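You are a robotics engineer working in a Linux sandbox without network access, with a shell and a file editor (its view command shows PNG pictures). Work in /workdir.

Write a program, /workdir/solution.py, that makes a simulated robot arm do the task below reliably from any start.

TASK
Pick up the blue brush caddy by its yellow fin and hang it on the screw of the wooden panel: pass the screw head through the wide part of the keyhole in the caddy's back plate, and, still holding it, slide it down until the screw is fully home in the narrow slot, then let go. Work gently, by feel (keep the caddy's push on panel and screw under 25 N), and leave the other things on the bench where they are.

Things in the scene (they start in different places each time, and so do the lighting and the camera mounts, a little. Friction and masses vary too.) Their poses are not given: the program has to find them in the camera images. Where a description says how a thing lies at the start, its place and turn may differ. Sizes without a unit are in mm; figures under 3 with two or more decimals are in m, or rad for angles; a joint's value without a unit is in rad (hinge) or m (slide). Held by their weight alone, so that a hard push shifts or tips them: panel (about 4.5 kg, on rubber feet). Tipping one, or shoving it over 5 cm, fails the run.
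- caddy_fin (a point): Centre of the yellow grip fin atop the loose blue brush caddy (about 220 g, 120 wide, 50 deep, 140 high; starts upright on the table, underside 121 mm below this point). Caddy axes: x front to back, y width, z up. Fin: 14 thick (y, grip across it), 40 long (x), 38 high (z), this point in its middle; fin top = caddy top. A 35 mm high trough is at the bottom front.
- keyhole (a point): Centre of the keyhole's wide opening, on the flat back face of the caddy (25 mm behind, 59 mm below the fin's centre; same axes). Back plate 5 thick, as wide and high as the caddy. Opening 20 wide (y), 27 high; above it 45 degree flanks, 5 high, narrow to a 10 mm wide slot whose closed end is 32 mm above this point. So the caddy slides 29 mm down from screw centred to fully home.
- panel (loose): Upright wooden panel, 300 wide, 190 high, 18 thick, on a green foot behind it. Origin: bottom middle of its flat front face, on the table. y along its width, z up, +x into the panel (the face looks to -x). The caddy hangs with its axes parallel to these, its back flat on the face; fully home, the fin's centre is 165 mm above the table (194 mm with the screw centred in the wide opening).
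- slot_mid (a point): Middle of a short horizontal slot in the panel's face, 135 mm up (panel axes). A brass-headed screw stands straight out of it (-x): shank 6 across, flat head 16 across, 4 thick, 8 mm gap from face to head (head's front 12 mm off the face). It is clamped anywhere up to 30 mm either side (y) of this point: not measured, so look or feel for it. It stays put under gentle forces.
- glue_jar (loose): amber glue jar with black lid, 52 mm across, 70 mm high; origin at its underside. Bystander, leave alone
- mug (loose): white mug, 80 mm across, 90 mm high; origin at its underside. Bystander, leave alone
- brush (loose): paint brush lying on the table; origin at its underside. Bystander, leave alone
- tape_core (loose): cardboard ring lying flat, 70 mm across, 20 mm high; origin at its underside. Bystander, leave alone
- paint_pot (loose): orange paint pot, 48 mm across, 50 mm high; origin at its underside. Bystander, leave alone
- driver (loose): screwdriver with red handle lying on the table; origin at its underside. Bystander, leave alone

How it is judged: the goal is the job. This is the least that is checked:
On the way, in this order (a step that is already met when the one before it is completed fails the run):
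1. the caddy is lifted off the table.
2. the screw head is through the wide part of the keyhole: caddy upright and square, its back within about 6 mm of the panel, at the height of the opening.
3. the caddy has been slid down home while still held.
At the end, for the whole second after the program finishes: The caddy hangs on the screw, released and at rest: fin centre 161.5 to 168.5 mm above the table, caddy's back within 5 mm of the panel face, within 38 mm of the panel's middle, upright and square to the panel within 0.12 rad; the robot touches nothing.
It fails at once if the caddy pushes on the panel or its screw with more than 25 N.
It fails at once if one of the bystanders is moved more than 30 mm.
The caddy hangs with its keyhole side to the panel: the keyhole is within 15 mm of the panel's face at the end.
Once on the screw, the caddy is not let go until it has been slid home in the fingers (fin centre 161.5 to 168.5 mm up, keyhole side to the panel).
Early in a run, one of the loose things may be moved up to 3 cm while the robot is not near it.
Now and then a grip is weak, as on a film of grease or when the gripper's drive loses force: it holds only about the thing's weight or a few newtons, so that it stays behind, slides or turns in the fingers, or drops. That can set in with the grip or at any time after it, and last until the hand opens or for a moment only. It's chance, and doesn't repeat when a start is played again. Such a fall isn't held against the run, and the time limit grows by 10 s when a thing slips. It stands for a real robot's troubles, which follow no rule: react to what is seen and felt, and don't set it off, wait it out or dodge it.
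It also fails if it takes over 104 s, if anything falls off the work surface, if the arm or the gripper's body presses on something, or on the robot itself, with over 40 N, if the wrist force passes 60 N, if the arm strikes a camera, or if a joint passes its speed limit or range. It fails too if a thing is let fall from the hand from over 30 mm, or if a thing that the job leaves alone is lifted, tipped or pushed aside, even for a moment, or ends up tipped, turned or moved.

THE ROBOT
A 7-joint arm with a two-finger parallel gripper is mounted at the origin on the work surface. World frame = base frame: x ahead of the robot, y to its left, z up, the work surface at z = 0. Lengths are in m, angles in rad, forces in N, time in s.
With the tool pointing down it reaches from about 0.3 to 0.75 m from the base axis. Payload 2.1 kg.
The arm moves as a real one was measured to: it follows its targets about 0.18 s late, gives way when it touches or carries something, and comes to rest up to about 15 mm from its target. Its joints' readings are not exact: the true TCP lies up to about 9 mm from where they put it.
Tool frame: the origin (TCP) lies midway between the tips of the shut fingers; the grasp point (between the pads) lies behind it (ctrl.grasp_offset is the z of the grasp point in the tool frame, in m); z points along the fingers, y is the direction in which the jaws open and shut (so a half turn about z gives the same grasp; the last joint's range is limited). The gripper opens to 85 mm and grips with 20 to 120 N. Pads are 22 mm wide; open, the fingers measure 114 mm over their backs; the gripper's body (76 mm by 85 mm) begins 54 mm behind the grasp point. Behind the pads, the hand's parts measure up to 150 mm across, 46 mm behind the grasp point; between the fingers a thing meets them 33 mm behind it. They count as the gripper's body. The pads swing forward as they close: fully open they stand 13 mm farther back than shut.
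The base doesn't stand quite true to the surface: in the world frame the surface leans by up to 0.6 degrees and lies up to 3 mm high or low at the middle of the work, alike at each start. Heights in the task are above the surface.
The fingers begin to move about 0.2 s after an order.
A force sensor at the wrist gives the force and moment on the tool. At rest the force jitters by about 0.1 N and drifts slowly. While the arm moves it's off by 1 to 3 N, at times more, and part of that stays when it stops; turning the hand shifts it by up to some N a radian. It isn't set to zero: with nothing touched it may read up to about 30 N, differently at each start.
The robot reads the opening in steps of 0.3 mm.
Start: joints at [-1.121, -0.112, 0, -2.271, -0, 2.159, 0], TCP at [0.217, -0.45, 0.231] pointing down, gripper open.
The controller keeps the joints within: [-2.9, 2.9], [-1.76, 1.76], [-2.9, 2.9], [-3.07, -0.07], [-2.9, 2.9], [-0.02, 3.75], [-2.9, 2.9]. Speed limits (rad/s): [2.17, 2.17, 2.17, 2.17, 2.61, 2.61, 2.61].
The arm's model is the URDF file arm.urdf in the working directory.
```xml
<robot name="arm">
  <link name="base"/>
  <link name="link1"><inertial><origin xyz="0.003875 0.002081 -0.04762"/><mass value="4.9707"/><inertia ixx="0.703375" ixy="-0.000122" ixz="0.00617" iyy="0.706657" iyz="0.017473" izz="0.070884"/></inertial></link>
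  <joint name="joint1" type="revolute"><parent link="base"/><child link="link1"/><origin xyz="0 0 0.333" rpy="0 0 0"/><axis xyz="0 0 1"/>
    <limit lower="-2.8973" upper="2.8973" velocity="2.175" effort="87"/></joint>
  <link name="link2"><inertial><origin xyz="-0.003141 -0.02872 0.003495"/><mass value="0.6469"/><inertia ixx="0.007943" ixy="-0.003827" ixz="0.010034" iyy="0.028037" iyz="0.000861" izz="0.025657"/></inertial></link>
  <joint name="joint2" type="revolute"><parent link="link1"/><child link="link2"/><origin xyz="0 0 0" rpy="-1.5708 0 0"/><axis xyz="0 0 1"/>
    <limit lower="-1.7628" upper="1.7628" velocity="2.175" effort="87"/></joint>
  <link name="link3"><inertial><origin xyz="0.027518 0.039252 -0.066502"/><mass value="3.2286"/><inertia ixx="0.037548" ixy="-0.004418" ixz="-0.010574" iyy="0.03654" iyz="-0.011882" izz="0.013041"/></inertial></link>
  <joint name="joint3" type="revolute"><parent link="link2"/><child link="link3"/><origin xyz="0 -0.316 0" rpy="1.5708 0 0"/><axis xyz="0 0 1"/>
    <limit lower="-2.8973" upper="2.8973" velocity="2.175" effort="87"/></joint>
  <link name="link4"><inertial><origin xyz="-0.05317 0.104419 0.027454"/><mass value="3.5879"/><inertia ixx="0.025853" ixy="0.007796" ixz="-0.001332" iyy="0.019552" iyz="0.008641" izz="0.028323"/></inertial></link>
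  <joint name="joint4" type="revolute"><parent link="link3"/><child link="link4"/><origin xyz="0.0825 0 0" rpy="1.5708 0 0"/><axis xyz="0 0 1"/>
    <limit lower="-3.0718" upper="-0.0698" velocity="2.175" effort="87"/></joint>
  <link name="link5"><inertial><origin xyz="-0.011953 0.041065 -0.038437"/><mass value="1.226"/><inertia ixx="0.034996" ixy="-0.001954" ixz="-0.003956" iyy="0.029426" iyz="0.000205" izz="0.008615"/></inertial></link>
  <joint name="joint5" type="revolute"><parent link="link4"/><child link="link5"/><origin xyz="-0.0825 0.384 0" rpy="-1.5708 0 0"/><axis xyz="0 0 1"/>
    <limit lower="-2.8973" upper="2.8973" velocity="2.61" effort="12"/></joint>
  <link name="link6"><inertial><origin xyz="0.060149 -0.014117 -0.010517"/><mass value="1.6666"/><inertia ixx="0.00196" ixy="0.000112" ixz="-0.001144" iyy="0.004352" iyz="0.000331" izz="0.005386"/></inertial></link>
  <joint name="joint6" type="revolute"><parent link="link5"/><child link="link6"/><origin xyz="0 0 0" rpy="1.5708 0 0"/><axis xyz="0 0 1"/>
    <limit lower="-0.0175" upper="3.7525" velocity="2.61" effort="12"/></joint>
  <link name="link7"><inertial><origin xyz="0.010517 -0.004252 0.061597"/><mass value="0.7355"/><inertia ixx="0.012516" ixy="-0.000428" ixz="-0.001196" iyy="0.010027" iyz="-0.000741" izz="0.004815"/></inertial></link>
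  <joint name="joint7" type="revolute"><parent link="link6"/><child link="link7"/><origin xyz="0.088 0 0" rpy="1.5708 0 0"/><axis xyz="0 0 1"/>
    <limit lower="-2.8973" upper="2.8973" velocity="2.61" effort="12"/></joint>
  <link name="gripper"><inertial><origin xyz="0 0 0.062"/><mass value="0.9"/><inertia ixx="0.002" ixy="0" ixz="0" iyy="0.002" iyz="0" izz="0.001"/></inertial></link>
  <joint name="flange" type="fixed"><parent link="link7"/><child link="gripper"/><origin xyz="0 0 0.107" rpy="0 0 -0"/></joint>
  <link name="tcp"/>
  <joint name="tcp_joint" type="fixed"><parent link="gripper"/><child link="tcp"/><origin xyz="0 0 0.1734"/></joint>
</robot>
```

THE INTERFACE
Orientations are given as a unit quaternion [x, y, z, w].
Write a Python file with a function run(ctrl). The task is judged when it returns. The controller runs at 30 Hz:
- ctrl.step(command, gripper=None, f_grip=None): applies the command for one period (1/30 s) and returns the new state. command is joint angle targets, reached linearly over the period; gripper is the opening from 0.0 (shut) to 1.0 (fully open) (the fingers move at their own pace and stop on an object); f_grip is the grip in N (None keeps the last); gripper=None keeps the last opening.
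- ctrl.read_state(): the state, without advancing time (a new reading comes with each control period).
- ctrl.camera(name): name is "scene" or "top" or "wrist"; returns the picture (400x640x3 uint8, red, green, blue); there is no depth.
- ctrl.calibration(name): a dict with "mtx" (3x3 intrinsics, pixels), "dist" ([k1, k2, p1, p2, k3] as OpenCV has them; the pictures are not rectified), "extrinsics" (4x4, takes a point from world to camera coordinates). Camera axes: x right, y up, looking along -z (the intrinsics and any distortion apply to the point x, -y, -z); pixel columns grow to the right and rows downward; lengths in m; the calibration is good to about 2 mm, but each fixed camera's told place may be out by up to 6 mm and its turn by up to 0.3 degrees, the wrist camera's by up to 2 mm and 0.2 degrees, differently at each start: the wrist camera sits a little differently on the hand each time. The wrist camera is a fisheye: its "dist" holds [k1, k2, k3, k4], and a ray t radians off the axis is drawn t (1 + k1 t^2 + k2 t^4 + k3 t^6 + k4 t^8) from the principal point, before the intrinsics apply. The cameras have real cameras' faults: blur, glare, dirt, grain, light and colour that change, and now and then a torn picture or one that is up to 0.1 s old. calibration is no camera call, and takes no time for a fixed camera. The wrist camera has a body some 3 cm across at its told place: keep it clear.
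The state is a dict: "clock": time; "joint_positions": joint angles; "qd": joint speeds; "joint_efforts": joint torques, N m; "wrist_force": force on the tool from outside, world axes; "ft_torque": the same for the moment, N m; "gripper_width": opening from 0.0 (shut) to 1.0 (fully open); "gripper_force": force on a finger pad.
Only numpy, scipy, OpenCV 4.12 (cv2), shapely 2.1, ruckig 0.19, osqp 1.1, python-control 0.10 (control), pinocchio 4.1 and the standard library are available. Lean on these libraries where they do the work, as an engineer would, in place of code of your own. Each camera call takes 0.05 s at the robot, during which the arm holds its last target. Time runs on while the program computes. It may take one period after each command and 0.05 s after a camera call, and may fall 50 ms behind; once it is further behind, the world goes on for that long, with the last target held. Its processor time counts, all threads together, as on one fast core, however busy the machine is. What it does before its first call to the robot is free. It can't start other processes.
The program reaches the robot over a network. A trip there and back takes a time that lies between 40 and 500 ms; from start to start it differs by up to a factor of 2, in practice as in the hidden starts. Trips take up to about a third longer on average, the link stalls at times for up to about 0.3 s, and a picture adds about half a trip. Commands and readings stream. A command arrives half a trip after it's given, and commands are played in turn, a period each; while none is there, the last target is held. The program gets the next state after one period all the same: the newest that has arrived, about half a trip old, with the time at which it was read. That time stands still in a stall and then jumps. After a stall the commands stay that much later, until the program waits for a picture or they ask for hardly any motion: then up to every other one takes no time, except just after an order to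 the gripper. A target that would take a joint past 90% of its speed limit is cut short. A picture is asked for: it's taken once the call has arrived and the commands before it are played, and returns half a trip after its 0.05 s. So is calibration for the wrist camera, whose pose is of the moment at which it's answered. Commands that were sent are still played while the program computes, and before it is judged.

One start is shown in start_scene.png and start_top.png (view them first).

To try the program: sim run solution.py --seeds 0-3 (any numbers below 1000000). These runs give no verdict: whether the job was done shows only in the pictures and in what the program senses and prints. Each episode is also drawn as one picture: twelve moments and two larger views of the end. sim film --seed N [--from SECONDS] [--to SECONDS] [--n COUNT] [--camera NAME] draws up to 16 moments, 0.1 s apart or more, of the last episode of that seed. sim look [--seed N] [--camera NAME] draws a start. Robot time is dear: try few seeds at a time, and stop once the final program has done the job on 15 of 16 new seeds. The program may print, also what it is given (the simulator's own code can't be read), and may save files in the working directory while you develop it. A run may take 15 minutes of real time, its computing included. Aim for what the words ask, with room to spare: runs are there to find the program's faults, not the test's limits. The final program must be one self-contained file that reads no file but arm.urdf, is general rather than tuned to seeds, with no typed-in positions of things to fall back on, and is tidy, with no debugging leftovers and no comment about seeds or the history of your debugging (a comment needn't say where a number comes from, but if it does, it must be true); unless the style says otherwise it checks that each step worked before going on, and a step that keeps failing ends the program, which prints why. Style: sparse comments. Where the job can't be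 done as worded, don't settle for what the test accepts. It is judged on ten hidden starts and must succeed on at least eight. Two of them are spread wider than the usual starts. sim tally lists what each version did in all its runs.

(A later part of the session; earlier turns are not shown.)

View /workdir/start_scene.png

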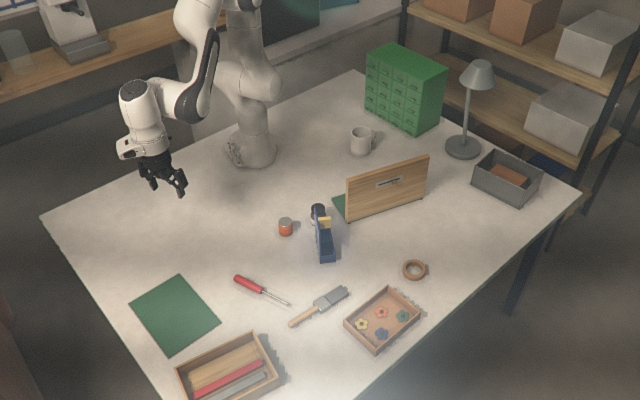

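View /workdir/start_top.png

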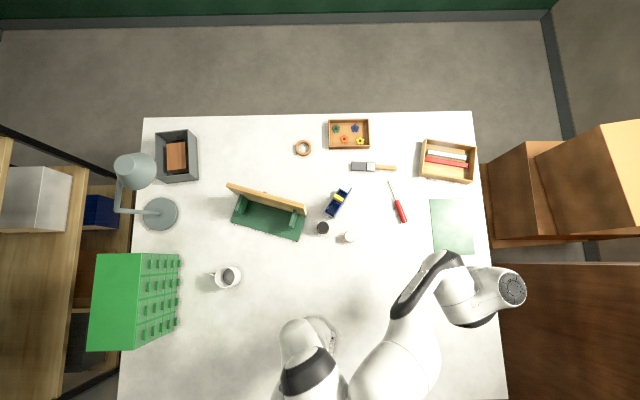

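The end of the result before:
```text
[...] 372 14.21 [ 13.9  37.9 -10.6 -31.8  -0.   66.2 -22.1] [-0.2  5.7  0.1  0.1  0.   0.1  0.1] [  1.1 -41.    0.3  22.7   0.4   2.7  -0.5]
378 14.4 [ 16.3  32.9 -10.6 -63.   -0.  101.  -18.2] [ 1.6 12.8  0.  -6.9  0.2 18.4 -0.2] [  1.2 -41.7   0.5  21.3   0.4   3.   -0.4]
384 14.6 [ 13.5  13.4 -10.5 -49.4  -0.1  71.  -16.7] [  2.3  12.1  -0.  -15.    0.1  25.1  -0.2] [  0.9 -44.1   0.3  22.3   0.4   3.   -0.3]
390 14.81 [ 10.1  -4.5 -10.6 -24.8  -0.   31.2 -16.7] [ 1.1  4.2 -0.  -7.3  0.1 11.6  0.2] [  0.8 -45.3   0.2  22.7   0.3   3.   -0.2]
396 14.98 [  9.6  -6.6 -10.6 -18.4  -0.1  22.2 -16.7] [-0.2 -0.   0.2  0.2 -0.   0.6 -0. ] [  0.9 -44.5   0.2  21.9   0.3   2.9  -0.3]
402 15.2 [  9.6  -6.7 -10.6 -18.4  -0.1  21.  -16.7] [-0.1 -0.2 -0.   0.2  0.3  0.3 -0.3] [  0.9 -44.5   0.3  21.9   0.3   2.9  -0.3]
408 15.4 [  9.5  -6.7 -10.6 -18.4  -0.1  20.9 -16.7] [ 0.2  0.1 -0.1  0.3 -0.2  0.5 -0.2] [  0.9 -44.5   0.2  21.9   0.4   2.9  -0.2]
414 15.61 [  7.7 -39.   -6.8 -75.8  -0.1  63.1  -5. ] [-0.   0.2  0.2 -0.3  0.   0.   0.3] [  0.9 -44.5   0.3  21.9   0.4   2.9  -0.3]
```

```bash
cd /workdir; cat > id.py <<'E'
import pickle,numpy as np,pinocchio as pin,sys
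import matplotlib; matplotlib.use('Agg'); import matplotlib.pyplot as plt
np.set_printoptions(precision=3,suppress=True,linewidth=170)
m=pin.buildModelFromUrdf('arm.urdf');d=m.createData()
fig,ax=plt.subplots(7,3,figsize=(20,18))
for c,f in enumerate(('a4','a9')):
    L=pickle.load(open(f'd/{f}.pkl','rb'))['log']
    u=np.array([l[0]+l[1] for l in L]);q=np.array([l[2]['joint_positions'] for l in L]);t=np.array([l[2]['clock'] for l in L]);qd=np.array([l[2]['qd'] for l in L])
    tau=np.array([l[2]['joint_efforts']-pin.computeGeneralizedGravity(m,d,l[2]['joint_positions']) for l in L])
    for lag in range(3,12):
        r=[];K=[]
        for j in range(7):
            A=np.c_[u[:-lag,j]-q[lag:,j],-qd[lag:,j],np.ones(len(u)-lag)];x=np.linalg.lstsq(A,tau[lag:,j],rcond=None)[0];K.append(x);r.append((A@x-tau[lag:,j]).std())
        print(f,lag,np.array(r),np.array(K)[:,0],np.array(K)[:,1])
    for j in range(7):
        ax[j,c].plot(t,(u-q)[:,j]*1e3);ax[j,c].plot(t,qd[:,j]*100);ax[j,c].set_ylim(-60,60);ax[j,c].grid()
        rest=np.array([k>15 and np.ptp(u[k-12:k+1,j])<1e-4 for k in range(len(u))])
        ax[j,2].plot((u-q)[rest,j]*1e3,tau[rest,j],'.');ax[j,2].grid(True)
plt.tight_layout();plt.savefig('m.png',dpi=80)
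E
python id.py
```

View /workdir/m.png

```text
a4 3 [0.255 0.522 0.295 0.384 0.16  0.171 0.258] [  27.177   34.534   60.58    30.711 -967.147   14.795   12.766] [  7.055   5.743 -17.731   6.797  -6.099   1.973   3.053]
a4 4 [0.27  0.503 0.294 0.351 0.16  0.148 0.219] [  29.016   37.224   60.977   32.623 -970.634   16.125   16.177] [  6.6     5.81  -17.719   6.797  -6.061   2.063   3.471]
a4 5 [0.289 0.489 0.293 0.332 0.16  0.125 0.175] [  28.967   39.665   61.38    34.069 -973.535   17.281   19.519] [  5.657   5.614 -17.634   6.461  -6.054   2.012   3.648]
a4 6 [0.308 0.484 0.292 0.345 0.161 0.114 0.141] [  26.807   41.536   61.735   34.628 -975.201   17.959   21.771] [  4.376   5.072 -17.569   5.656  -6.058   1.73    3.405]
a4 7 [0.325 0.49  0.293 0.392 0.161 0.117 0.131] [  23.259   42.635   62.055   33.959 -979.803   17.997   22.526] [  3.058   4.166 -17.588   4.31   -6.07    1.169   2.788]
a4 8 [0.337 0.502 0.288 0.438 0.161 0.117 0.137] [  19.328   43.057   62.473   32.647 -982.546   17.817   22.438] [  1.933   2.975 -19.652   2.716  -6.213   0.486   2.023]
a4 9 [0.343 0.514 0.284 0.472 0.161 0.119 0.147] [  16.461   43.111   62.846   31.368 -985.185   17.632   22.048] [  1.126   1.643 -21.362   1.178  -6.203  -0.199   1.236]
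a4 10 [0.346 0.523 0.282 0.497 0.161 0.12  0.155] [  15.067   43.03    63.154   30.278 -986.764   17.48    21.684] [  0.542   0.255 -22.728  -0.246  -6.206  -0.868   0.474]
a4 11 [0.345 0.529 0.281 0.516 0.161 0.124 0.16 ] [  15.292   42.969   63.373   29.404 -986.335   17.325   21.503] [  0.03   -1.144 -23.749  -1.552  -6.187  -1.51   -0.262]
a9 3 [0.268 0.463 0.33  0.34  0.176 0.169 0.139] [   45.957    40.221    49.723    31.65  -3585.843    16.682    20.099] [  9.352   6.579 -13.775   6.626   1.968   2.326   4.259]
a9 4 [0.302 0.451 0.329 0.318 0.175 0.144 0.101] [   45.806    42.661    50.05     33.199 -3634.968    18.052    21.218] [  7.834   6.322 -13.745   6.373   1.793   2.36    3.844]
a9 5 [0.336 0.447 0.328 0.317 0.175 0.122 0.083] [   43.048    44.594    50.382    34.107 -3658.904    19.16     21.691] [  5.955   5.734 -13.666   5.749   1.848   2.222   3.233]
a9 6 [0.365 0.458 0.328 0.362 0.175 0.121 0.097] [   39.007    45.605    50.628    33.635 -3688.645    19.518    21.495] [  4.111   4.735 -14.302   4.53    1.652   1.756   2.483]
a9 7 [0.385 0.477 0.325 0.412 0.175 0.123 0.118] [   35.325    45.802    50.927    32.296 -3707.344    19.43     20.985] [  2.552   3.414 -15.893   2.97    1.836   1.072   1.701]
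a9 8 [0.395 0.496 0.322 0.451 0.175 0.125 0.134] [   32.958    45.588    51.242    30.867 -3737.139    19.267    20.532] [  1.279   1.942 -17.41    1.419   1.893   0.342   0.954]
a9 9 [0.398 0.512 0.32  0.479 0.175 0.127 0.143] [   32.259    45.198    51.544    29.642 -3762.14     19.094    20.231] [  0.164   0.417 -18.752  -0.016   2.18   -0.385   0.243]
a9 10 [0.394 0.524 0.318 0.498 0.175 0.133 0.147] [   33.304    44.846    51.809    28.668 -3768.3      18.908    20.097] [ -0.961  -1.1   -19.825  -1.322   2.237  -1.09   -0.447]
a9 11 [0.381 0.528 0.318 0.512 0.175 0.138 0.145] [   35.947    44.708    51.974    27.947 -3794.479    18.76     20.147] [ -2.262  -2.585 -20.563  -2.524   2.329  -1.775  -1.132]
```

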